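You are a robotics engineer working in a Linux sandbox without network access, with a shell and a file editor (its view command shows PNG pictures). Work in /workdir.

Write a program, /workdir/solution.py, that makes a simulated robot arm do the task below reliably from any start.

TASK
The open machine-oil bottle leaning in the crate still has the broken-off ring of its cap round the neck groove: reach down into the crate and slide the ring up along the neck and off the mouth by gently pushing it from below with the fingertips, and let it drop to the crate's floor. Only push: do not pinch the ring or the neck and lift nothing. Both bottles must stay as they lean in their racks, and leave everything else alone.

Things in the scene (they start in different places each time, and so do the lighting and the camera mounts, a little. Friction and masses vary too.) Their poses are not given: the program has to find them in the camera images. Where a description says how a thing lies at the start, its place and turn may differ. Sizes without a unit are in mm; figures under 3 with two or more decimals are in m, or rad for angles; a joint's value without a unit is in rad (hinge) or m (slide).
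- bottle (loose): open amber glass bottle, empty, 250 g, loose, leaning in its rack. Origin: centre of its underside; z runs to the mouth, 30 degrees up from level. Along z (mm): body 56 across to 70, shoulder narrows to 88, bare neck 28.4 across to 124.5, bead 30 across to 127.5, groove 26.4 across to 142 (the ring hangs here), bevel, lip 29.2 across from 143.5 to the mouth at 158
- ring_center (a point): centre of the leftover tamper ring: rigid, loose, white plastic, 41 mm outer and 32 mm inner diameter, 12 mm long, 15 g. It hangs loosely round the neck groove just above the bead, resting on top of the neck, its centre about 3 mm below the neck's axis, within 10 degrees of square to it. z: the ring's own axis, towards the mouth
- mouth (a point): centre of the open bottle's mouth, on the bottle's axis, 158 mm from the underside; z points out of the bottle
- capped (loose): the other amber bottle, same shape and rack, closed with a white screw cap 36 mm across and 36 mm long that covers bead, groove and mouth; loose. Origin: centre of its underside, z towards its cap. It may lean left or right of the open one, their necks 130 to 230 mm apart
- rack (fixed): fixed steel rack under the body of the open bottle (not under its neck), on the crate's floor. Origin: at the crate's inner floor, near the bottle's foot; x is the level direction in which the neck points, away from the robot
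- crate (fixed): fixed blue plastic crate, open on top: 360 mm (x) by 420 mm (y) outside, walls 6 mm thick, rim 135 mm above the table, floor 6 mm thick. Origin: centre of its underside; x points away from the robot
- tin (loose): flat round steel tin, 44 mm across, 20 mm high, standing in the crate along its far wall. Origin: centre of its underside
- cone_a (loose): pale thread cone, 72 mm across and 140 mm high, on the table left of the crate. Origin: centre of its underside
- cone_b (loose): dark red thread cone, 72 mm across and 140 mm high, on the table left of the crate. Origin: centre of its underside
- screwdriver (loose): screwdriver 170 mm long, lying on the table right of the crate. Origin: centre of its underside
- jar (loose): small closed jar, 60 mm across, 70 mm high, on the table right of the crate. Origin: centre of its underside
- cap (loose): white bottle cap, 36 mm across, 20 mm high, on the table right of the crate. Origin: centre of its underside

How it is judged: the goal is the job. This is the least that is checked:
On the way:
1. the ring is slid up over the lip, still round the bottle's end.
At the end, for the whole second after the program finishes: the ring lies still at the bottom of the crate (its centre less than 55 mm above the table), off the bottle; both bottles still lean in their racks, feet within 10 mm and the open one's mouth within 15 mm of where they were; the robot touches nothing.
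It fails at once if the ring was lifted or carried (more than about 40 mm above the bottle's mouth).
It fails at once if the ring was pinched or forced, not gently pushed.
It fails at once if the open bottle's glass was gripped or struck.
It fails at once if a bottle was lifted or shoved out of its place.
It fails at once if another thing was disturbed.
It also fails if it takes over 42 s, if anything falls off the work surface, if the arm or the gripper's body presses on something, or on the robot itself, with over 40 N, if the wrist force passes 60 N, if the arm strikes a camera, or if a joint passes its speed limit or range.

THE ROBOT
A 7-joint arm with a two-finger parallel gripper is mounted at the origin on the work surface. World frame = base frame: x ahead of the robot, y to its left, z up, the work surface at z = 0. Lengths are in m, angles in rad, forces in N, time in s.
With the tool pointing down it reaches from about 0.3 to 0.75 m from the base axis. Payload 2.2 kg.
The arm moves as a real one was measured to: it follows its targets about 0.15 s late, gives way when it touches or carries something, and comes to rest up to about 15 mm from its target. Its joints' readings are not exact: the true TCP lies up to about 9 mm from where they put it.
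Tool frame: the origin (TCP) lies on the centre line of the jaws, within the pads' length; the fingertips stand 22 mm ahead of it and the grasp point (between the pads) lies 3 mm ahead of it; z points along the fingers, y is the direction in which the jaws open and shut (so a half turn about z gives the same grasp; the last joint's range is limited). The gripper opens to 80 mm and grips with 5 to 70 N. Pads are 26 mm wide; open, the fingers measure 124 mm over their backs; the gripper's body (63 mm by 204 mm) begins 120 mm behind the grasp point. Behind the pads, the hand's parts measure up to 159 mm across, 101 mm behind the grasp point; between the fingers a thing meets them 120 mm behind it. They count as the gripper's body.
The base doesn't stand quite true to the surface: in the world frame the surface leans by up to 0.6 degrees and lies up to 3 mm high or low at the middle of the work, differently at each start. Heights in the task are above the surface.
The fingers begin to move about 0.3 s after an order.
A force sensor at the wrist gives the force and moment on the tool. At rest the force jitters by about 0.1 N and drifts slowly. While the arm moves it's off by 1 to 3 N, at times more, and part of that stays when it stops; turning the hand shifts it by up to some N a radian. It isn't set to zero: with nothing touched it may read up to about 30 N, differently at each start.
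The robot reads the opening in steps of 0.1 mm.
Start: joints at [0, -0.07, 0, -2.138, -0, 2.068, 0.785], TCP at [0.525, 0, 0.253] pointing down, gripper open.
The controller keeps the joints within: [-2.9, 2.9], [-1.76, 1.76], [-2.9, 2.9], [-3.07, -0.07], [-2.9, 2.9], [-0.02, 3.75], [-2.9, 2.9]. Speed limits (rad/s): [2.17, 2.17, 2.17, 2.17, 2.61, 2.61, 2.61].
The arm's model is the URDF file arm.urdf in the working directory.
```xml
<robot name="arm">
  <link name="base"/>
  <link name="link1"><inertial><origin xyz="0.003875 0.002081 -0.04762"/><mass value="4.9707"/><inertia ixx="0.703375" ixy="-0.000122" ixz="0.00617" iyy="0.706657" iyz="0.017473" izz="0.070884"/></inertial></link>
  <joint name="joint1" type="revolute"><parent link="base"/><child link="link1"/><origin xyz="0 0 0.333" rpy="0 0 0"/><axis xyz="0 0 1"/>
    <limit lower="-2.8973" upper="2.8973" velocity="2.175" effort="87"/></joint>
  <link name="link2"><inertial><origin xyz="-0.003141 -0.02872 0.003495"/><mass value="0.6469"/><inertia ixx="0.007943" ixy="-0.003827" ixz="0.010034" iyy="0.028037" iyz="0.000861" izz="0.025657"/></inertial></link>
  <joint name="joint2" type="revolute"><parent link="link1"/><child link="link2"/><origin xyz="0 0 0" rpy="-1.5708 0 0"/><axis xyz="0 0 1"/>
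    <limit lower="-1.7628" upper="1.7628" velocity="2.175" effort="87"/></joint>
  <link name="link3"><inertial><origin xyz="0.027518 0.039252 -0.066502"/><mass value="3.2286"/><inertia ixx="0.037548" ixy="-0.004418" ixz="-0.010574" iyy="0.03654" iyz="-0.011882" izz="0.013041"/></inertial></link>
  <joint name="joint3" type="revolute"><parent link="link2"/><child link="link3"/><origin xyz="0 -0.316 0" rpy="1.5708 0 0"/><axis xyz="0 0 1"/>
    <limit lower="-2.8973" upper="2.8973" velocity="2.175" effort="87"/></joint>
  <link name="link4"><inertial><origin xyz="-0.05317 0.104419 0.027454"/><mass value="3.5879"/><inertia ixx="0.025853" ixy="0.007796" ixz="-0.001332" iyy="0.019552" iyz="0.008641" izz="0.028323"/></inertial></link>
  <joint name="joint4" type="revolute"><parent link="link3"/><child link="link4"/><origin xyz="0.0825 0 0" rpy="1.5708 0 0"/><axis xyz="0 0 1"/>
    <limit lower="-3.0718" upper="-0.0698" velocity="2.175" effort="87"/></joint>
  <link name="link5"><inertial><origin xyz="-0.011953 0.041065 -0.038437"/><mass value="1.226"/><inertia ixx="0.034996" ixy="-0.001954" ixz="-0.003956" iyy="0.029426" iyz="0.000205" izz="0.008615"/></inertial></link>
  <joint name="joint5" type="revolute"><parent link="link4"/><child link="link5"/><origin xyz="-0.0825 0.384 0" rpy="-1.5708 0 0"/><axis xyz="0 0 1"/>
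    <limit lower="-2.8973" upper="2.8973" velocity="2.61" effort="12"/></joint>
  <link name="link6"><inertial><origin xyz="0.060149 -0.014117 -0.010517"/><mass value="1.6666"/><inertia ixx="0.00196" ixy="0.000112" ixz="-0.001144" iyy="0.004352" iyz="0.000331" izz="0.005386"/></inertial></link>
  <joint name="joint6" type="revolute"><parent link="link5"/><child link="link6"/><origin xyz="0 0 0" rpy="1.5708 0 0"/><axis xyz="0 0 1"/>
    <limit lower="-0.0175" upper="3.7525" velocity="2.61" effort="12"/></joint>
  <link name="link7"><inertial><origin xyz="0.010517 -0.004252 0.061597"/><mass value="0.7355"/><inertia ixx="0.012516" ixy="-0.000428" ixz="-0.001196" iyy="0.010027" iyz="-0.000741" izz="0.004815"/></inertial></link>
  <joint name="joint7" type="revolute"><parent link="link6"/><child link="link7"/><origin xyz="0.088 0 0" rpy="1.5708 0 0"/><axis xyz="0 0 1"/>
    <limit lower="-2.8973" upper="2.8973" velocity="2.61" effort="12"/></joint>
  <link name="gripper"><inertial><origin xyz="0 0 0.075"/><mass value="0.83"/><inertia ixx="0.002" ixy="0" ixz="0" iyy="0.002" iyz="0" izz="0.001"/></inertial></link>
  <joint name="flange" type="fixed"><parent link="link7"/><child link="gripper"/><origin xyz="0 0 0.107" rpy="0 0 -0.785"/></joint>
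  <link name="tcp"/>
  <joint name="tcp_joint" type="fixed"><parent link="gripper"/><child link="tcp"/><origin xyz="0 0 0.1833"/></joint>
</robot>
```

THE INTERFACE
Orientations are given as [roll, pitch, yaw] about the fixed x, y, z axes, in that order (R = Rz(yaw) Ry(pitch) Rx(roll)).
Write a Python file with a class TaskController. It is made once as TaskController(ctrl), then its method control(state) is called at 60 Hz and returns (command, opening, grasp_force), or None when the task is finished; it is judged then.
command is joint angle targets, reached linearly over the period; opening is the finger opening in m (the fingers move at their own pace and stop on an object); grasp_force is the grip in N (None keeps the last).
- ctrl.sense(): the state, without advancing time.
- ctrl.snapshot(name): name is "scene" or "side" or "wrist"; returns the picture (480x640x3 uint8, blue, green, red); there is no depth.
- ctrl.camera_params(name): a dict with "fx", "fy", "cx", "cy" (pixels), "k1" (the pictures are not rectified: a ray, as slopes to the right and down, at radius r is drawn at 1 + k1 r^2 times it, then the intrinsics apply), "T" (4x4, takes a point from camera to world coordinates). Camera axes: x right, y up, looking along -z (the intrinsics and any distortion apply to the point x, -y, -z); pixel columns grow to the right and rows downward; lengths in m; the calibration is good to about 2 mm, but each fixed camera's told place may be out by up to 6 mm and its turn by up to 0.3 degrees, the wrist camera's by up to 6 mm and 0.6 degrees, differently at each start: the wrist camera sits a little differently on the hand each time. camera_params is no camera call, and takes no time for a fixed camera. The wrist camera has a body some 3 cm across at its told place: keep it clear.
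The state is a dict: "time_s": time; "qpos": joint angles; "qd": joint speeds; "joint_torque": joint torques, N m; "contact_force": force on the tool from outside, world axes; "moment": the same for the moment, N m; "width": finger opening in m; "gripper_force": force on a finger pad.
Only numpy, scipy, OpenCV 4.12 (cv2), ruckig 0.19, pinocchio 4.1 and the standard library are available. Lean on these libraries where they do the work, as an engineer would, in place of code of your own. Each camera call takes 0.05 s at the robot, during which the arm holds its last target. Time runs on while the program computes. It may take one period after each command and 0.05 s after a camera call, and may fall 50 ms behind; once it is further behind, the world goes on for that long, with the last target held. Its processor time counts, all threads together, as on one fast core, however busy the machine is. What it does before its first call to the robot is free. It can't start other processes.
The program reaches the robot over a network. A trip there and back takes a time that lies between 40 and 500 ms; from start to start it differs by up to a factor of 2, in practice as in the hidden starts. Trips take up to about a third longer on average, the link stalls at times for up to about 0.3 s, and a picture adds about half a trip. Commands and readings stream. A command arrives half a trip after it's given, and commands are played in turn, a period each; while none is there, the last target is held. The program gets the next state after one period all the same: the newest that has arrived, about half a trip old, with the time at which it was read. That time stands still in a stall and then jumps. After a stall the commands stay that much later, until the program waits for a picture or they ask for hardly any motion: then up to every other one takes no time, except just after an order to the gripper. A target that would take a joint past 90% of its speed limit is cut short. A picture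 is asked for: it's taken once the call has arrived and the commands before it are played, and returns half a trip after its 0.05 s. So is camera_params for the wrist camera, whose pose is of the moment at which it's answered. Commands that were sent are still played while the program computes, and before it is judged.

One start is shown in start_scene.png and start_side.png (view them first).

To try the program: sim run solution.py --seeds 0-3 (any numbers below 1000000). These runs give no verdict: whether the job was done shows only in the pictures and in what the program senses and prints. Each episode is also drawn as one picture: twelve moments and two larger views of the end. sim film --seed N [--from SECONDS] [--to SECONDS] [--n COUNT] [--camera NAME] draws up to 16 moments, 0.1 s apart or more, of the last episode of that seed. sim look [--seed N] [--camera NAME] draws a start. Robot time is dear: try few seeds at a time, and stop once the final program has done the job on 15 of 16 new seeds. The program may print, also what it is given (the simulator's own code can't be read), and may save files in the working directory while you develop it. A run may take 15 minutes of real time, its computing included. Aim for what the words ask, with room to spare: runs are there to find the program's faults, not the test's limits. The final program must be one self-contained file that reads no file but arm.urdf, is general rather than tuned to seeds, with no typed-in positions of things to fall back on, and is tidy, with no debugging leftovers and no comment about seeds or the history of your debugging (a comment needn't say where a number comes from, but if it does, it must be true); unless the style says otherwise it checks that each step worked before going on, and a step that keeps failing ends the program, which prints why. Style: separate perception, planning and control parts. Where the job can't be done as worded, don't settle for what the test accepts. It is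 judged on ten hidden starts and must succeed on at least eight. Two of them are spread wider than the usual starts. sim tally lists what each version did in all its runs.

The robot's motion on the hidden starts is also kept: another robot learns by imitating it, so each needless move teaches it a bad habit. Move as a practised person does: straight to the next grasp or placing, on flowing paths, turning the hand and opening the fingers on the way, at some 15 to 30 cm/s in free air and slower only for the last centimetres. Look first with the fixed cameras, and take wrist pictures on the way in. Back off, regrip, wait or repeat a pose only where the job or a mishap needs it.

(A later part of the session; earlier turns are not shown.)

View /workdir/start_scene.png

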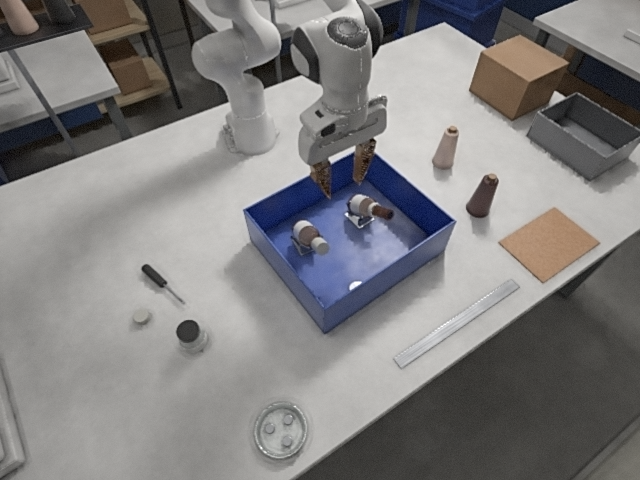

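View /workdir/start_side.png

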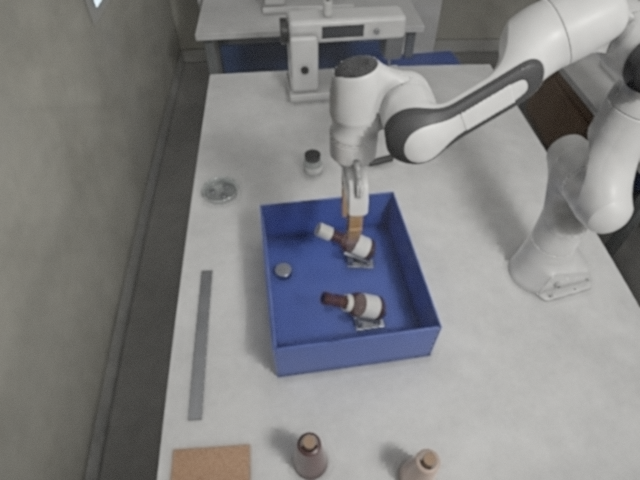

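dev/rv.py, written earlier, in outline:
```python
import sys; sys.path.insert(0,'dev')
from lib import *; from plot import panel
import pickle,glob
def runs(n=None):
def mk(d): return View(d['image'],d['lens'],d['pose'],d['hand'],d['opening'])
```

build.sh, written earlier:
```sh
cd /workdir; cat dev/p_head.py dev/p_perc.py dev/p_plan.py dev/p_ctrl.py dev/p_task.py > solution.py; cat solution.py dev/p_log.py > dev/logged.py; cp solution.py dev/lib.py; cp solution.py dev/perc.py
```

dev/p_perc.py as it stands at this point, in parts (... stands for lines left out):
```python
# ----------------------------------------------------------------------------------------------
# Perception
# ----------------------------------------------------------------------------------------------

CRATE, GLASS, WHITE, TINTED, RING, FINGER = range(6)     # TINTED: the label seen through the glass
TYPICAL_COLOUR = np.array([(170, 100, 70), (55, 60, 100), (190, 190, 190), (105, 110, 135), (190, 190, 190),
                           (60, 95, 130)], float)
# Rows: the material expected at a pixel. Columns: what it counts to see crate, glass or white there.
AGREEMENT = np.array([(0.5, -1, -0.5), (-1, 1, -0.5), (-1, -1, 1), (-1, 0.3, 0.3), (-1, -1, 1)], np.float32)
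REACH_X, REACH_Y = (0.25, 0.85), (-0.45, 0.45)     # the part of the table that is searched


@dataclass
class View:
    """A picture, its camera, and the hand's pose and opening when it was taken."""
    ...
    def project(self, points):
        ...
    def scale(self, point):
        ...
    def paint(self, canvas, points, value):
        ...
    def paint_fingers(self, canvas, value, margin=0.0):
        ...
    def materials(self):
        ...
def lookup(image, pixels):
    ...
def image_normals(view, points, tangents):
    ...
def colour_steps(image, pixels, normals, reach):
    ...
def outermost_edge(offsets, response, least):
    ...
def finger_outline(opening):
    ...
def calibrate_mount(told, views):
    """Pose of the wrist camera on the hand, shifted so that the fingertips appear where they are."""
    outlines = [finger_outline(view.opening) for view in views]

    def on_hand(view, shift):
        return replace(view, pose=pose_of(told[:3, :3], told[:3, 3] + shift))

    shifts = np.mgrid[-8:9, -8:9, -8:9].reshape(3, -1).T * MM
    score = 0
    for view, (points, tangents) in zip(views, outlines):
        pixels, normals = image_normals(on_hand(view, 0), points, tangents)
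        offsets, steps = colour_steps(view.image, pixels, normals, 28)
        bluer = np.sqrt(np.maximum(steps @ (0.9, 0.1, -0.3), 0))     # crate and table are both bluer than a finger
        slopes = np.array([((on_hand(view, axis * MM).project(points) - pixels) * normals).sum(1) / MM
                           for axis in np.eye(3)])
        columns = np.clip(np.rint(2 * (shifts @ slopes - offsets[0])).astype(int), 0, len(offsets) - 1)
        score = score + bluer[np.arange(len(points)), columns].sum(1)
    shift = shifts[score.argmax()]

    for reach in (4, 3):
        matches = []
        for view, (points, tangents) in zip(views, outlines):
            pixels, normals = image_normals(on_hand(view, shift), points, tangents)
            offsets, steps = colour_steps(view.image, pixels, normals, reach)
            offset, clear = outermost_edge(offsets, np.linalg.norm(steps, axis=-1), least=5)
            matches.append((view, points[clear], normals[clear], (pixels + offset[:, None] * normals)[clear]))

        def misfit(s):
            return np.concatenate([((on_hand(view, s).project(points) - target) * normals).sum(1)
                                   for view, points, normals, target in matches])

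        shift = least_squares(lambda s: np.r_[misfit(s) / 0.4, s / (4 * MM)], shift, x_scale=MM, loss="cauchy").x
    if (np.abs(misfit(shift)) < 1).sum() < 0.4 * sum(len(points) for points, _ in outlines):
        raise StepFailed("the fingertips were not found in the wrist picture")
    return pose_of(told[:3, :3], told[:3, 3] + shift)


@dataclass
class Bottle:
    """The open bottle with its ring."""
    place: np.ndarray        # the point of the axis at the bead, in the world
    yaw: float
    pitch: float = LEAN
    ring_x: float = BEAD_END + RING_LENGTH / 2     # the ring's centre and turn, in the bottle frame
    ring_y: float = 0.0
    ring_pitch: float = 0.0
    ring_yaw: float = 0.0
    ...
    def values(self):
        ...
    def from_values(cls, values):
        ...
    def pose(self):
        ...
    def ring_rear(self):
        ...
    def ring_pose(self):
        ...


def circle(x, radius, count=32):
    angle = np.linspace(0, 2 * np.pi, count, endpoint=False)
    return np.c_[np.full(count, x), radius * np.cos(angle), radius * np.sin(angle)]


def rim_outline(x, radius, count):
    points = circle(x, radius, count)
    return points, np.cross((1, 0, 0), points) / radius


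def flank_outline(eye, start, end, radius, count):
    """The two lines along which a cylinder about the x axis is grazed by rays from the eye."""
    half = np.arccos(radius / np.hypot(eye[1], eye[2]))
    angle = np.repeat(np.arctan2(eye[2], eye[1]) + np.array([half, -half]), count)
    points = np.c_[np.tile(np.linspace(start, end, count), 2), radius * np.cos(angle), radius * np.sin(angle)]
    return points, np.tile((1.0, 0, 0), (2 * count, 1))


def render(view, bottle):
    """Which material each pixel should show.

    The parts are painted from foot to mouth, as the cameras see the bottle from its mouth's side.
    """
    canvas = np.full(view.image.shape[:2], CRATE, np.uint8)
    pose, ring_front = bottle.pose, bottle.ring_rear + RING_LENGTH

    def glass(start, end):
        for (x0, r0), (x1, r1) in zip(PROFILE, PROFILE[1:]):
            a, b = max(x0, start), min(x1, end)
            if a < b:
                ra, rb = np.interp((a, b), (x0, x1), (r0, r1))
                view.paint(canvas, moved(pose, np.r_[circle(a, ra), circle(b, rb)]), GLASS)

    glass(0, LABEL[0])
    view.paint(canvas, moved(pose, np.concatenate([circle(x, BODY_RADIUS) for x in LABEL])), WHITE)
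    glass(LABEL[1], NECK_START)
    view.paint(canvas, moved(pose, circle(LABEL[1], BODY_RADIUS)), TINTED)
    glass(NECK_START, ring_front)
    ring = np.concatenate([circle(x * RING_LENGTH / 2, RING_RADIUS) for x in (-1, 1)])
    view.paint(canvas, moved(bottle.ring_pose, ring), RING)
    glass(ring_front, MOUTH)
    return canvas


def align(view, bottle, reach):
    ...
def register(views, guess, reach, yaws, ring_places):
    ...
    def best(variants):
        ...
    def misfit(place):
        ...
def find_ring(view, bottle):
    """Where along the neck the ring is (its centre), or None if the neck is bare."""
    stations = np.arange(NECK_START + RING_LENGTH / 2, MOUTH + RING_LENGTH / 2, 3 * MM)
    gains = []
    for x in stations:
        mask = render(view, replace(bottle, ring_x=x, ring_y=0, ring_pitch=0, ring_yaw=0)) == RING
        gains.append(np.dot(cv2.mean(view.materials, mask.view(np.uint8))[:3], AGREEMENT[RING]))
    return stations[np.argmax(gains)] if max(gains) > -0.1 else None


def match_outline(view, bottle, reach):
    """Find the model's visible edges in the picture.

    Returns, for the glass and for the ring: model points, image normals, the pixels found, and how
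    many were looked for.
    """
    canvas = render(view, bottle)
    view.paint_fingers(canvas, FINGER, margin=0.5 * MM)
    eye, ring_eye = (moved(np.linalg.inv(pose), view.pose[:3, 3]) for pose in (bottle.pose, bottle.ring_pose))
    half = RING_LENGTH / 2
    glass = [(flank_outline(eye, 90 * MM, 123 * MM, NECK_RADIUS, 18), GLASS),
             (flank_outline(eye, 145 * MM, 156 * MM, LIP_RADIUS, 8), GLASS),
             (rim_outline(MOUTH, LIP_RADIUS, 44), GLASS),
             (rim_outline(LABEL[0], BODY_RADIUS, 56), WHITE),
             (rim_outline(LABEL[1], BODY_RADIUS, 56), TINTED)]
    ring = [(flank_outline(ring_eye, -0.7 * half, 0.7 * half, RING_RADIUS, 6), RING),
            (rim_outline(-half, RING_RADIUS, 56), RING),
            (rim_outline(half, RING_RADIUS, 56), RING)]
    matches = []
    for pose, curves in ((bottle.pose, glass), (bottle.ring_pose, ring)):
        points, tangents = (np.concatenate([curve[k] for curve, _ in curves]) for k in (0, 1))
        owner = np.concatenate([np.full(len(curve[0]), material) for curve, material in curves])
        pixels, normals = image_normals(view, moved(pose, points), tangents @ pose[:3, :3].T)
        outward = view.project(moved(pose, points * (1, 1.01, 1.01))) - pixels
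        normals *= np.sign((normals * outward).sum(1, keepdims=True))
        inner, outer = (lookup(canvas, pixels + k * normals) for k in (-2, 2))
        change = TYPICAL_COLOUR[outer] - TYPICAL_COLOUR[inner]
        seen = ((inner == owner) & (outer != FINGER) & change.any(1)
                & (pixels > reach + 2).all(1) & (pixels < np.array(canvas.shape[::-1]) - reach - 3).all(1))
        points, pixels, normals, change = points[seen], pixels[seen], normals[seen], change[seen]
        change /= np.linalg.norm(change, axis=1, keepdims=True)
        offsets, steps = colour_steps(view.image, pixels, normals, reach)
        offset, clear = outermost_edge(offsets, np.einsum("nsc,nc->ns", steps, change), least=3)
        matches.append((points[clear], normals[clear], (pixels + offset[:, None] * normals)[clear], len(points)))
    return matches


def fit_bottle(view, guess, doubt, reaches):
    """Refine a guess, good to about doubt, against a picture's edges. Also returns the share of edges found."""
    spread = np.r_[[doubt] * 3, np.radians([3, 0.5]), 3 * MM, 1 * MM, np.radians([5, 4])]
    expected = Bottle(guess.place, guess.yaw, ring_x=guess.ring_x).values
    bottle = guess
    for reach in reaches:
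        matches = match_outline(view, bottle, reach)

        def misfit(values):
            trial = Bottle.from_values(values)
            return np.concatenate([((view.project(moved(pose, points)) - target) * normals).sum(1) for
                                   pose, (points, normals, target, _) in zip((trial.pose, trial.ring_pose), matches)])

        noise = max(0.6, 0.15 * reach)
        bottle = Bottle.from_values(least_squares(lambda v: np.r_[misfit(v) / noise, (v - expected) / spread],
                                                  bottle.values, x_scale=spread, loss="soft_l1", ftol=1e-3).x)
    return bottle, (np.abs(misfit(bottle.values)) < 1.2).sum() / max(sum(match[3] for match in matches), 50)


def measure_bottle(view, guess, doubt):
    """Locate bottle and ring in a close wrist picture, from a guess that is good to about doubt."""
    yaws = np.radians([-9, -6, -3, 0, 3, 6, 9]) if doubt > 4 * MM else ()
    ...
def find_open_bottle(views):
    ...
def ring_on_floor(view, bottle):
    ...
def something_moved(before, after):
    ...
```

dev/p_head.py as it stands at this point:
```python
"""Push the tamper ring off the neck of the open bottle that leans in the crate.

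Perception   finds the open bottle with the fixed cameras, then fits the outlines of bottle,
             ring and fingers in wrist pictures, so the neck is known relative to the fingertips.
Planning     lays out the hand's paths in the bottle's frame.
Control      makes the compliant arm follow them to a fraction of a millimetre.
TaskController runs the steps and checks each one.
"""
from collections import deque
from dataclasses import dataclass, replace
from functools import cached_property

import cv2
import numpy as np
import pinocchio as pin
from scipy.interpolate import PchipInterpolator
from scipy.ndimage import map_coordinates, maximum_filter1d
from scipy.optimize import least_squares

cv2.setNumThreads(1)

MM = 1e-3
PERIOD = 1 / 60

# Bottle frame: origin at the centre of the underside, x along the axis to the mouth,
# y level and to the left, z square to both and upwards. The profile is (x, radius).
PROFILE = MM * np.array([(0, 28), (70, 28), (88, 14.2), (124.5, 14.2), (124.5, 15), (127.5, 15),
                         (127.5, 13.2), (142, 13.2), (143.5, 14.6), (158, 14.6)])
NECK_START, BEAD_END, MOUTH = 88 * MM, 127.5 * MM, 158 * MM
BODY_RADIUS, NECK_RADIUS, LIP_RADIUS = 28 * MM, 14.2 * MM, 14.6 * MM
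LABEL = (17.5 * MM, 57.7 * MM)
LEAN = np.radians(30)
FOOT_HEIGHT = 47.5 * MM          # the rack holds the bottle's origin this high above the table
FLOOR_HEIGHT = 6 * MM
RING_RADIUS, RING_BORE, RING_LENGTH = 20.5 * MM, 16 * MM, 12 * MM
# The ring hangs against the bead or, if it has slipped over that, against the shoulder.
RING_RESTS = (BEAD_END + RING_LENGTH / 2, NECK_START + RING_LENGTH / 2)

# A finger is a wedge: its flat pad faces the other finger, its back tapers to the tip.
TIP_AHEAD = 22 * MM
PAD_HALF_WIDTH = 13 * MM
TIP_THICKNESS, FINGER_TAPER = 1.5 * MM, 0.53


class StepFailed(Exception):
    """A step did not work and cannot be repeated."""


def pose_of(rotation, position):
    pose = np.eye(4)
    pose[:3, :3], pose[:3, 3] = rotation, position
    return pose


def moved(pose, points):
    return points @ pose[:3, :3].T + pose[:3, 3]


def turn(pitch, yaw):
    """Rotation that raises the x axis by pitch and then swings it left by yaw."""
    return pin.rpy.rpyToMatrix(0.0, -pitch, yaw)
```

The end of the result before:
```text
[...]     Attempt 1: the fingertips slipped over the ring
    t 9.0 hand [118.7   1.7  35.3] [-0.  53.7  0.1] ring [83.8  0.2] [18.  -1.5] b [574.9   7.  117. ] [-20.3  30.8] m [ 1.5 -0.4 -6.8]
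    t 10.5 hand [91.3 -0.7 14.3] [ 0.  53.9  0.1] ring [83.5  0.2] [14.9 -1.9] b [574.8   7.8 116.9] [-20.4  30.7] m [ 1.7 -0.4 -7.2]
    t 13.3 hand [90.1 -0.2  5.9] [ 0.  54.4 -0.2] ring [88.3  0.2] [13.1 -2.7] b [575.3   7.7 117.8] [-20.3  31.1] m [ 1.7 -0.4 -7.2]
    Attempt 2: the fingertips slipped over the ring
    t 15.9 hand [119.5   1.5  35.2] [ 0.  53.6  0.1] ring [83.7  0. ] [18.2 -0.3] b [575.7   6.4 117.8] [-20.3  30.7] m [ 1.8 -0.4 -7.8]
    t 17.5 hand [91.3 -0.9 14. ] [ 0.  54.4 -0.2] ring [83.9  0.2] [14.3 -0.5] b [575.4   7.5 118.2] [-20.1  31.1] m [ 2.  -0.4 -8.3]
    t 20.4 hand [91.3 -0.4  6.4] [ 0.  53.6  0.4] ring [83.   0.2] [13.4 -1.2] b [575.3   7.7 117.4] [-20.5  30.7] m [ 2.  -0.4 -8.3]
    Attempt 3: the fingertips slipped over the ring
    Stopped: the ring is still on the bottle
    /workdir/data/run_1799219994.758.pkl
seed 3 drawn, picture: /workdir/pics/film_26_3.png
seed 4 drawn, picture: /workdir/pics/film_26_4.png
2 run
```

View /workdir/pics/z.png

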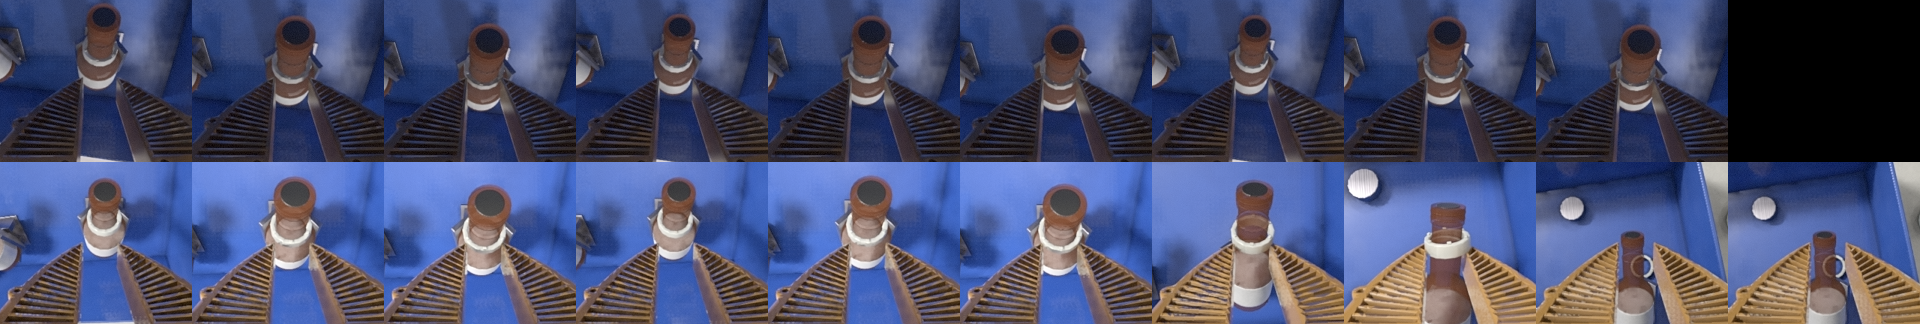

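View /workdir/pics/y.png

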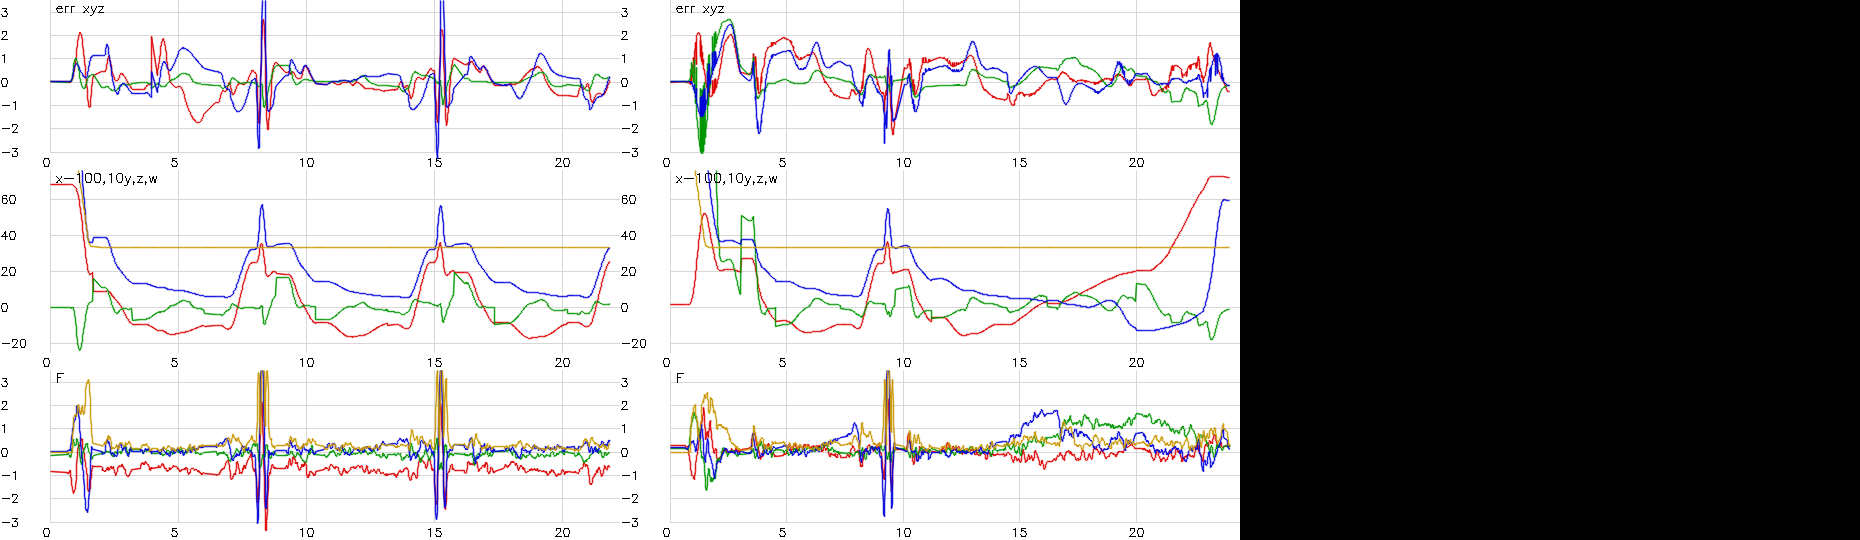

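```bash
cd /workdir; cat > dev/zoom.py <<'E'
from rv import *
def draw(v,b,k=4.,c=None,sz=(60,75)):
    c=v.project(moved(b.pose,np.array([.105,0,0]))).astype(int)
    A=np.array([[k,0,k*(sz[0]-c[0])],[0,k,k*(sz[1]-c[1])]]); im=cv2.warpAffine(v.image,A,(int(2*sz[0]*k),int(2*sz[1]*k)),flags=cv2.INTER_CUBIC)
    im=cv2.convertScaleAbs(im,alpha=220/np.percentile(im,99))
    def dot(u,col): cv2.circle(im,tuple(np.rint((A@np.r_[u,1])*16).astype(int)),20,col,-1,shift=4)
    for pose,(p,n,t,_) in zip((b.pose,b.ring_pose),match_outline(v,b,3)):
        for u in t: dot(u,(0,0,255))
        for u in v.project(moved(pose,p)): dot(u,(0,255,0))
    for u in v.project(moved(v.hand,finger_outline(v.opening)[0])): dot(u,(0,255,255))
    return im
if __name__=='__main__':
    rows=[]; idx=eval(sys.argv[2])
    for R in runs(int(sys.argv[1])):
        W=[d for d in R['views'] if 'fit' in d]; rows.append(np.hstack([draw(mk(W[min(i,len(W)-1)]),Bottle.from_values(W[min(i,len(W)-1)]['fit'])) for i in idx]))
    cv2.imwrite('pics/z.png',np.vstack(rows))
E
python3 dev/zoom.py 2 "(0,1,2,5)" 2>/dev/null
```

View /workdir/pics/z.png

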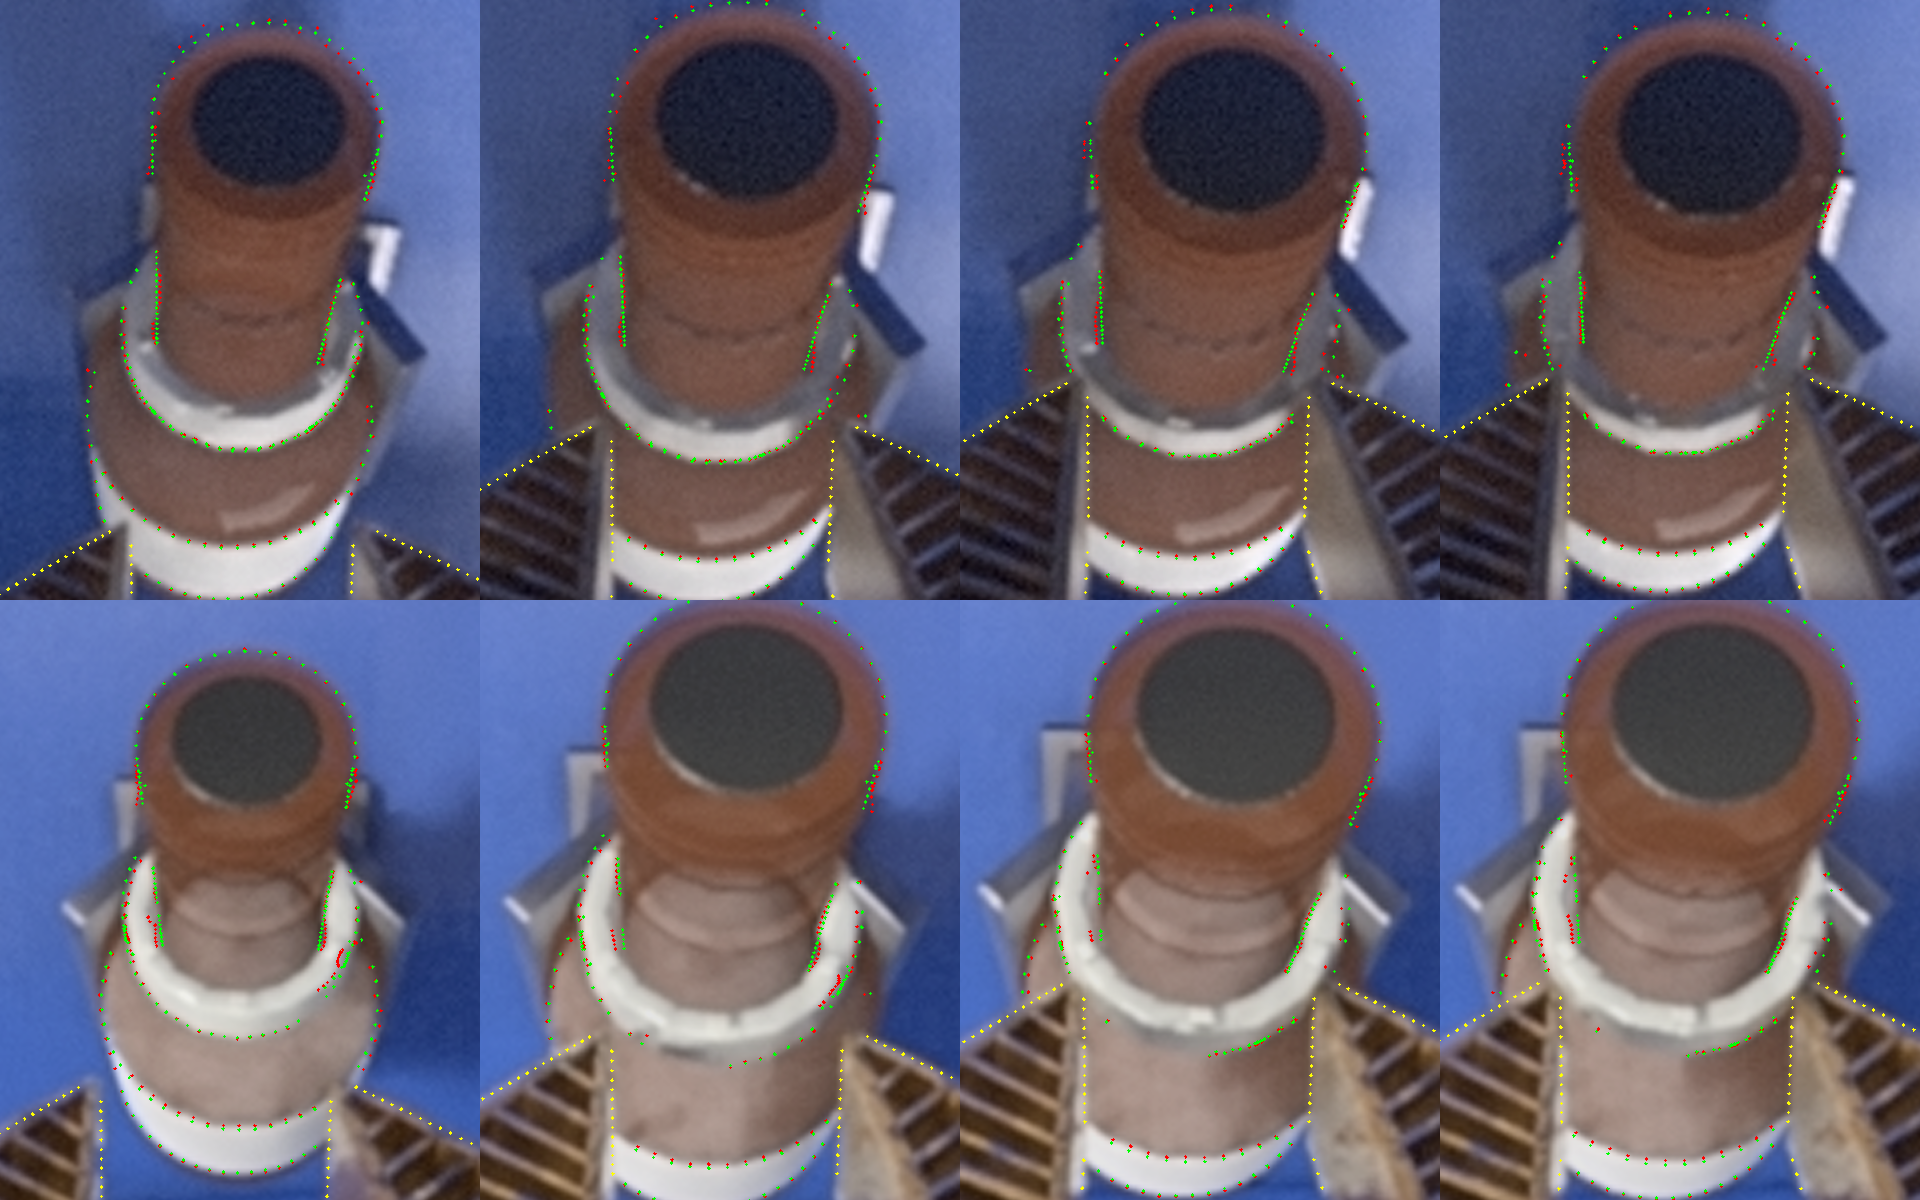

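```bash
cd /workdir; cat > dev/t8.py <<'E'
from rv import *
def full(v,b,k=4.,sz=(60,75)):
    c=v.project(moved(b.pose,np.array([.11,0,0]))).astype(int)
    A=np.array([[k,0,k*(sz[0]-c[0])],[0,k,k*(sz[1]-c[1])]]); im=cv2.warpAffine(v.image,A,(int(2*sz[0]*k),int(2*sz[1]*k)),flags=cv2.INTER_CUBIC)
    im=cv2.convertScaleAbs(im,alpha=220/np.percentile(im,99))
    def dots(P,col):
        for u in v.project(P): cv2.circle(im,tuple(np.rint((A@np.r_[u,1])*16).astype(int)),16,col,-1,shift=4)
    for x,r in ((MOUTH,.01),(MOUTH,LIP_RADIUS),(LABEL[0],.028),(LABEL[1],.028),(.1245,.015)): dots(moved(b.pose,circle(x,r,48)),(0,255,0))
    for x,r,c in ((-.006,.0205,(0,0,255)),(.006,.0205,(255,0,0)),(.006,.016,(255,0,255))): dots(moved(b.ring_pose,circle(x,r,48)),c)
    return im
if __name__=='__main__':
  rows=[]
  for R in runs(2):
    W=[d for d in R['views'] if 'fit' in d]; v0=mk(R['views'][2]); v0=replace(v0,pose=v0.hand@np.linalg.inv(W[0]['hand'])@W[0]['pose']); b0=measure_bottle(v0,Bottle.from_values(W[0]['guess']),.006); print(b0)
    r=[full(v0,b0)]
    for i,x in ((0,.0935),(1,.0935),(2,.102)): r.append(full(mk(W[i]),replace(Bottle.from_values(W[i]['fit']),ring_x=x,ring_pitch=-.03,ring_yaw=0)))
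    rows.append(np.hstack(r))
  cv2.imwrite('pics/z.png',np.vstack(rows))
E
python3 dev/t8.py
```

View /workdir/pics/z.png

```text
Bottle(place=array([0.57, 0.01, 0.11]), yaw=np.float64(-0.3505233321741849), pitch=np.float64(0.5172183449107566), ring_x=np.float64(0.09285844520975635), ring_y=np.float64(6.330149775606977e-05), ring_pitch=np.float64(-0.07959379054238483), ring_yaw=np.float64(-0.011097686398988664))
Bottle(place=array([ 0.61, -0.23,  0.11]), yaw=np.float64(-0.0852240581767107), pitch=np.float64(0.5318492197797432), ring_x=np.float64(0.09284112003422114), ring_y=np.float64(-0.00039351241902389023), ring_pitch=np.float64(-0.07154626836418557), ring_yaw=np.float64(0.024611255275046495))
```

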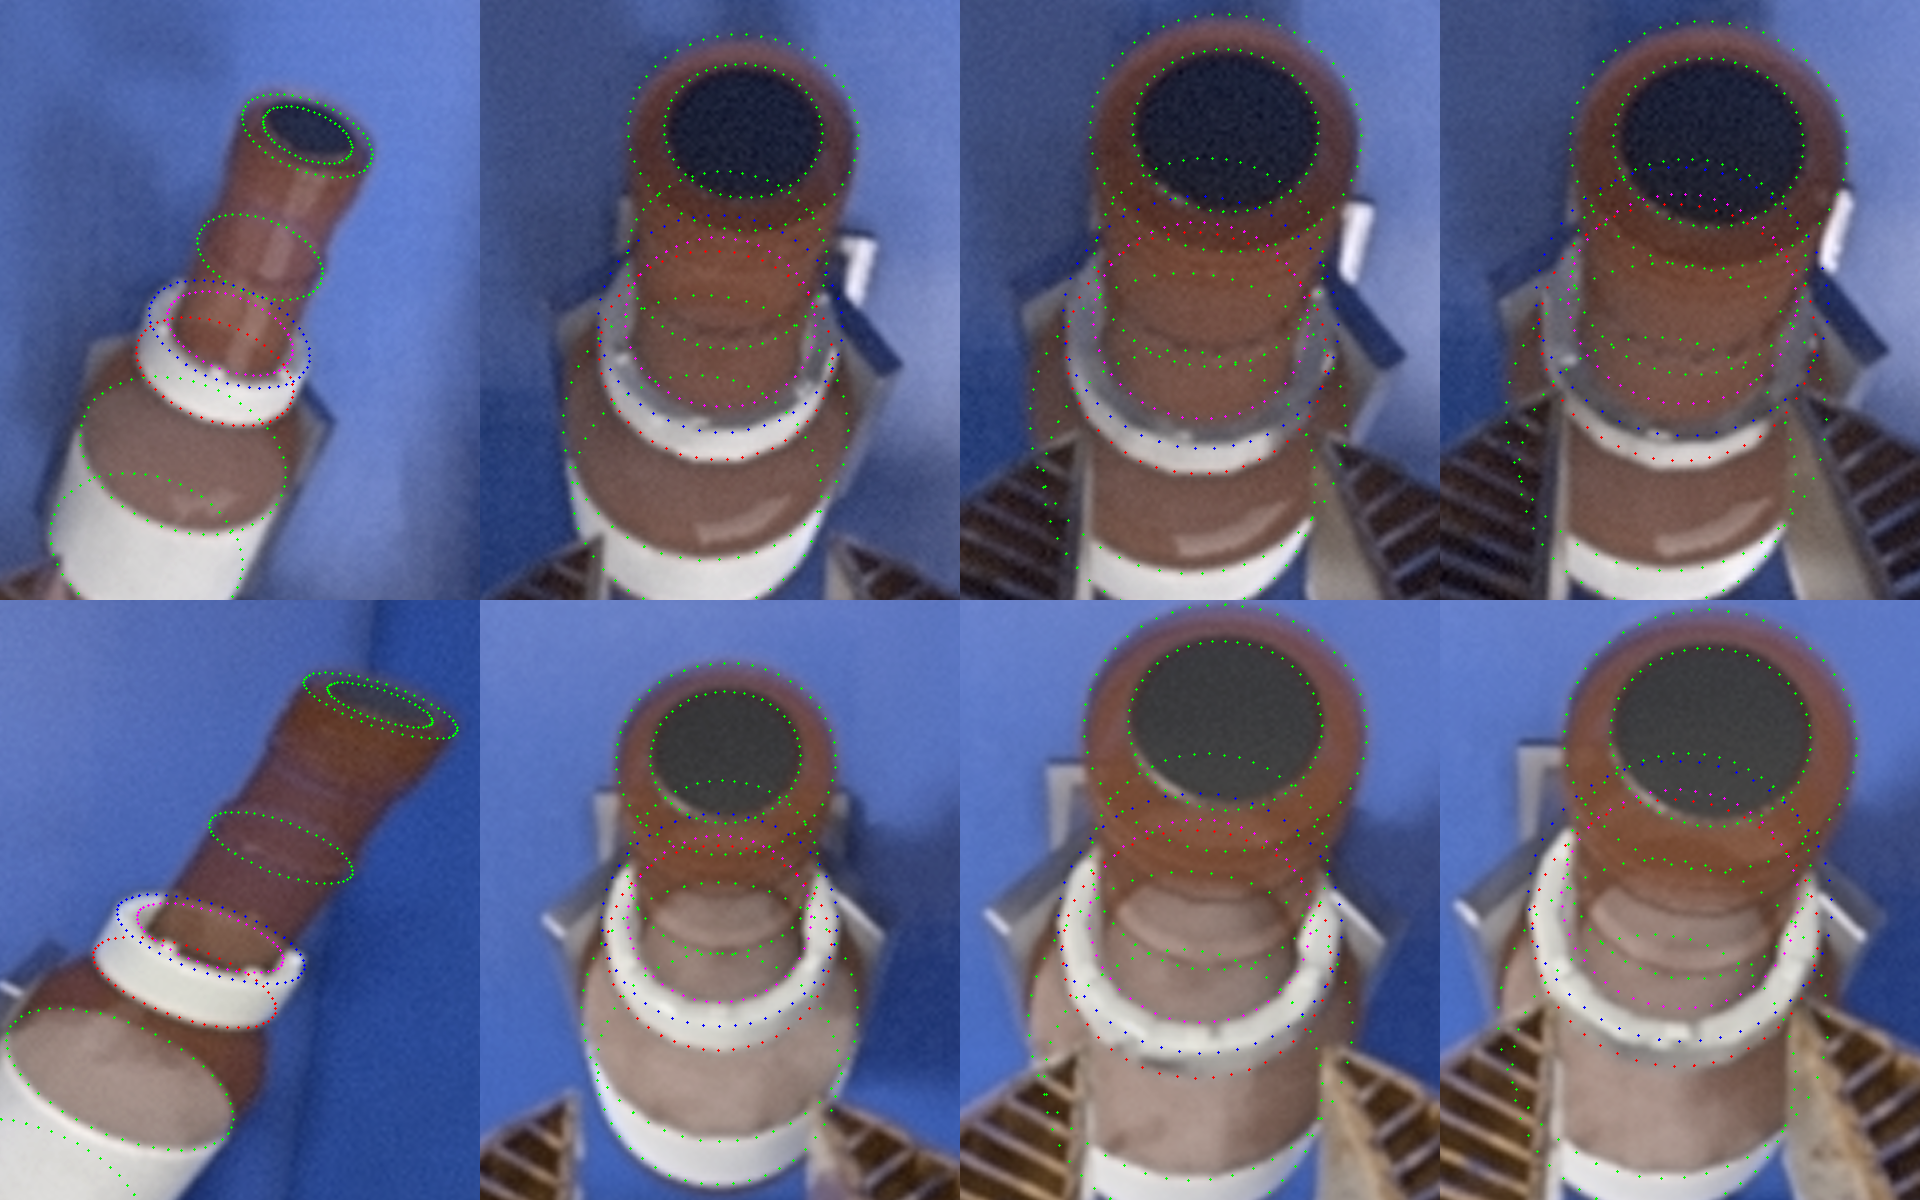

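```bash
cd /workdir; python3 - <<'E'
s=open('dev/p_perc.py').read()
s=s.replace('''CRATE, GLASS, WHITE, TINTED, RING, FINGER = range(6)     # TINTED: the label seen through the glass
TYPICAL_COLOUR = np.array([(170, 100, 70), (55, 60, 100), (190, 190, 190), (105, 110, 135), (190, 190, 190),
                           (60, 95, 130)], float)''','''CRATE, GLASS, WHITE, TINTED, RING, BORE, FINGER = range(7)     # TINTED: the label seen through the glass
TYPICAL_COLOUR = np.array([(170, 100, 70), (55, 60, 100), (190, 190, 190), (105, 110, 135), (190, 190, 190),
                           (55, 45, 40), (60, 95, 130)], float)''').replace("(-1, -1, 1)], np.float32)","(-1, -1, 1), (0, 0, -1)],\n                     np.float32)")
s=s.replace('''    glass(ring_front, MOUTH)
''','''    glass(ring_front, MOUTH)
    view.paint(canvas, moved(pose, circle(MOUTH, BORE_RADIUS)), BORE)
''')
a=s.index('def rim_outline'); b=s.index('def render')
s=s[:a]+'''def rim_outline(x, radius, count):
    points = circle(x, radius, count)
    return points, np.cross((1, 0, 0), points) / radius


def end_outline(eye, x, radius, count, facing):
    """The half of a cylinder's rim whose wall is turned towards the eye (facing), or the other half."""
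    points, tangents = rim_outline(x, radius, count)
    keep = (((eye - points) * points)[:, 1:].sum(1) > 0) == facing
    return points[keep], tangents[keep]


def flank_outline(eye, start, end, radius, count):
    """The two lines along which a cylinder about the x axis is grazed by rays from the eye."""
    half = np.arccos(min(radius / np.hypot(eye[1], eye[2]), 1))
    angle = np.repeat(np.arctan2(eye[2], eye[1]) + np.array([half, -half]), count)
    points = np.c_[np.tile(np.linspace(start, end, count), 2), radius * np.cos(angle), radius * np.sin(angle)]
    return points, np.tile((1.0, 0, 0), (2 * count, 1))


'''+s[b:]
s=s.replace('''             (rim_outline(MOUTH, LIP_RADIUS, 44), GLASS),
''','''             (end_outline(eye, MOUTH, LIP_RADIUS, 36, facing=False), GLASS),
             (rim_outline(MOUTH, BORE_RADIUS, 36), BORE),
''').replace('''(rim_outline(-half, RING_RADIUS, 56), RING),
            (rim_outline(half, RING_RADIUS, 56), RING)]''','''(end_outline(ring_eye, -half, RING_RADIUS, 56, facing=True), RING),
            (end_outline(ring_eye, half, RING_RADIUS, 56, facing=False), RING)]''')
s=s.replace('''def fit_bottle(''','''def tempered(residuals):
    """Residuals whose squares add up to the Cauchy loss, so that outliers count little but priors in full."""
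    return np.sign(residuals) * np.sqrt(np.log1p(residuals ** 2))


def fit_bottle(''')
s=s.replace('''np.radians([3, 0.5]), 3 * MM, 1 * MM, np.radians([5, 4])]
    expected = Bottle(guess.place, guess.yaw, ring_x=guess.ring_x).values
    bottle = guess
''','''np.radians([3, 0.5]), 3 * MM, 1 * MM, np.radians([2, 2])]
    bottle = Bottle(guess.place, guess.yaw, ring_x=guess.ring_x)
    expected = bottle.values
''').replace('''        noise = max(0.6, 0.15 * reach)
        bottle = Bottle.from_values(least_squares(lambda v: np.r_[misfit(v) / noise, (v - expected) / spread],
                                                  bottle.values, x_scale=spread, loss="soft_l1", ftol=1e-3).x)
''','''        fit = least_squares(lambda v: np.r_[tempered(misfit(v) / (0.35 * reach)), (v - expected) / spread],
                            bottle.values, x_scale=spread, ftol=1e-3)
        bottle = Bottle.from_values(fit.x)
''').replace("    ring_pitch: float = 0.0\n","    ring_pitch: float = np.radians(-4)\n").replace("ring_x=x, ring_y=0, ring_pitch=0, ring_yaw=0)) == RING","ring_x=x, ring_y=0, ring_yaw=0)) == RING")
open('dev/p_perc.py','w').write(s)
s=open('dev/p_head.py').read()
s=s.replace('BODY_RADIUS, NECK_RADIUS, LIP_RADIUS = 28 * MM, 14.2 * MM, 14.6 * MM','BODY_RADIUS, NECK_RADIUS, LIP_RADIUS, BORE_RADIUS = 28 * MM, 14.2 * MM, 14.6 * MM, 9.8 * MM')
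open('dev/p_head.py','w').write(s)
E
sh dev/build.sh; cat > dev/t9.py <<'E'
from rv import *
from zoom import draw
rows=[]; stat={}
def cats(v,b):
    M=match_outline(v,b,2.5)
    for pose,(p,n,t,_),ring in zip((b.pose,b.ring_pose),M,(0,1)):
        e=((t-v.project(moved(pose,p)))*n).sum(1)/v.scale(b.place)*1e3; r=np.hypot(p[:,1],p[:,2])
        for nm,m in ([('ring',r>0)] if ring else [('l0',p[:,0]<.03),('l1',(p[:,0]>.03)&(p[:,0]<.07)),('neck',(p[:,0]>.08)&(p[:,0]<.13)),('lip',(p[:,0]>.14)&(p[:,0]<.157)),('mouth',(p[:,0]>.157)&(r>.012)),('bore',r<.012)]):
            if m.sum()>3: stat.setdefault(nm,[]).append(np.median(e[m]))
for R in runs(int(sys.argv[1])):
    v0=mk(R['views'][2]); told=np.linalg.inv(v0.hand)@v0.lens['T']; W=[d for d in R['views'] if 'fit' in d]
    m=calibrate_mount(told,[v0,mk(W[0])]); print([(calibrate_mount(told,[v])-told)[:3,3]*1e3 for v in (v0,mk(W[0]))],(m-told)[:3,3]*1e3); r=[]
    for i,d in enumerate(W):
        v=replace(mk(d),pose=d['hand']@m); b=measure_bottle(v,Bottle.from_values(d['guess']),.006 if i==0 else .002); p=placement_of(v.hand,b.pose)[1]; cats(v,b)
        print(i,'hand',p[:3]*1e3,np.degrees(p[4]).round(1),'ring',np.array([b.ring_rear,b.ring_y])*1e3,np.degrees([b.ring_pitch,b.ring_yaw]),'b',b.place*1e3,np.degrees([b.yaw,b.pitch]),round(fit_bottle(v,b,.002,(2.5,))[1],2)); r.append(draw(v,b))
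    rows.append(np.hstack([r[min(i,len(r)-1)] for i in eval(sys.argv[2])]))
cv2.imwrite('pics/z.png',np.vstack(rows)); print({k:np.array([np.mean(a),np.std(a)]) for k,a in stat.items()})
E
python3 dev/t9.py 2 "(1,2,6,7)"
```

View /workdir/pics/z.png

```text
[array([ 0.16, -0.25, -5.07]), array([ 2.32, -0.4 , -9.11])] [ 1.12 -0.34 -5.67]
0 hand [110.24   1.3   39.53] 54.5 ring [86.53 -0.12] [-3.89 -0.57] b [573.22   7.77 114.4 ] [-20.43  30.57] 0.9
1 hand [92.09 -0.58 13.81] 54.1 ring [86.92  0.09] [-3.44 -0.68] b [573.01   8.44 114.95] [-20.43  30.76] 0.82
2 hand [92.22 -0.22  6.99] 53.9 ring [89.95  0.31] [-4.    0.34] b [572.89   8.55 114.7 ] [-20.76  30.67] 0.78
3 hand [120.82   1.81  36.  ] 53.6 ring [86.81  0.15] [-3.92 -0.44] b [573.53   7.51 115.32] [-20.53  30.71] 0.83
4 hand [93.73 -0.55 14.87] 54.0 ring [87.23  0.11] [-3.85  0.05] b [573.13   8.37 115.11] [-20.48  30.75] 0.83
5 hand [93.42 -0.11  6.88] 54.0 ring [91.29  0.13] [-3.83 -0.09] b [573.21   8.38 115.02] [-20.63  30.71] 0.8
6 hand [122.75   1.72  36.18] 53.6 ring [86.93  0.07] [-3.87 -0.26] b [573.53   7.16 115.32] [-20.44  30.68] 0.86
7 hand [94.49 -0.83 15.  ] 54.1 ring [87.49  0.07] [-3.53  0.3 ] b [573.38   8.19 115.51] [-20.42  30.84] 0.86
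8 hand [94.35 -0.23  7.17] 53.7 ring [87.27  0.23] [-3.79 -0.58] b [573.14   8.42 115.14] [-20.61  30.75] 0.84
[array([ 1.23, -0.14,  1.87]), array([0.25, 1.06, 8.85])] [ 1.55 -0.2   1.7 ]
0 hand [126.59   5.    37.93] 54.5 ring [86.78 -0.03] [-3.94  0.42] b [ 598.48 -233.75  108.28] [-4.08 30.65] 0.88
1 hand [92.11 -1.12 15.1 ] 53.7 ring [86.83 -0.04] [-3.87  0.41] b [ 598.66 -232.38  109.18] [-3.81 30.71] 0.85
2 hand [90.82 -0.01  7.42] 53.7 ring [91.22  0.33] [-3.52  0.71] b [ 598.45 -232.45  108.76] [-3.83 30.72] 0.85
3 hand [120.64   0.84  34.7 ] 53.4 ring [86.78  0.06] [-3.82  0.05] b [ 599.03 -233.28  109.57] [-4.03 30.59] 0.93
4 hand [92.63 -1.1  16.08] 53.5 ring [86.99  0.04] [-3.86  0.46] b [ 598.64 -232.44  109.14] [-3.97 30.68] 0.87
5 hand [89.3  -0.3   6.86] 53.6 ring [91.37  0.07] [-3.23  0.55] b [ 598.3  -232.43  108.67] [-3.79 30.72] 0.87
6 hand [100.23  -0.57   2.81] 27.8 ring [101.32  -0.41] [-3.7   1.24] b [ 599.87 -231.77  110.09] [-3.87 29.02] 0.85
7 hand [119.27   0.65 -14.93] 3.9 ring [119.48  -0.71] [-1.27  4.63] b [ 597.97 -232.88  111.52] [-5.46 28.7 ] 0.62
{'l0': array([0.14, 0.08]), 'l1': array([-0.28,  0.07]), 'neck': array([0.13, 0.1 ]), 'lip': array([0.29, 0.19]), 'mouth': array([-0.1 ,  0.32]), 'bore': array([0.1 , 0.14]), 'ring': array([-0.09,  0.07])}
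```

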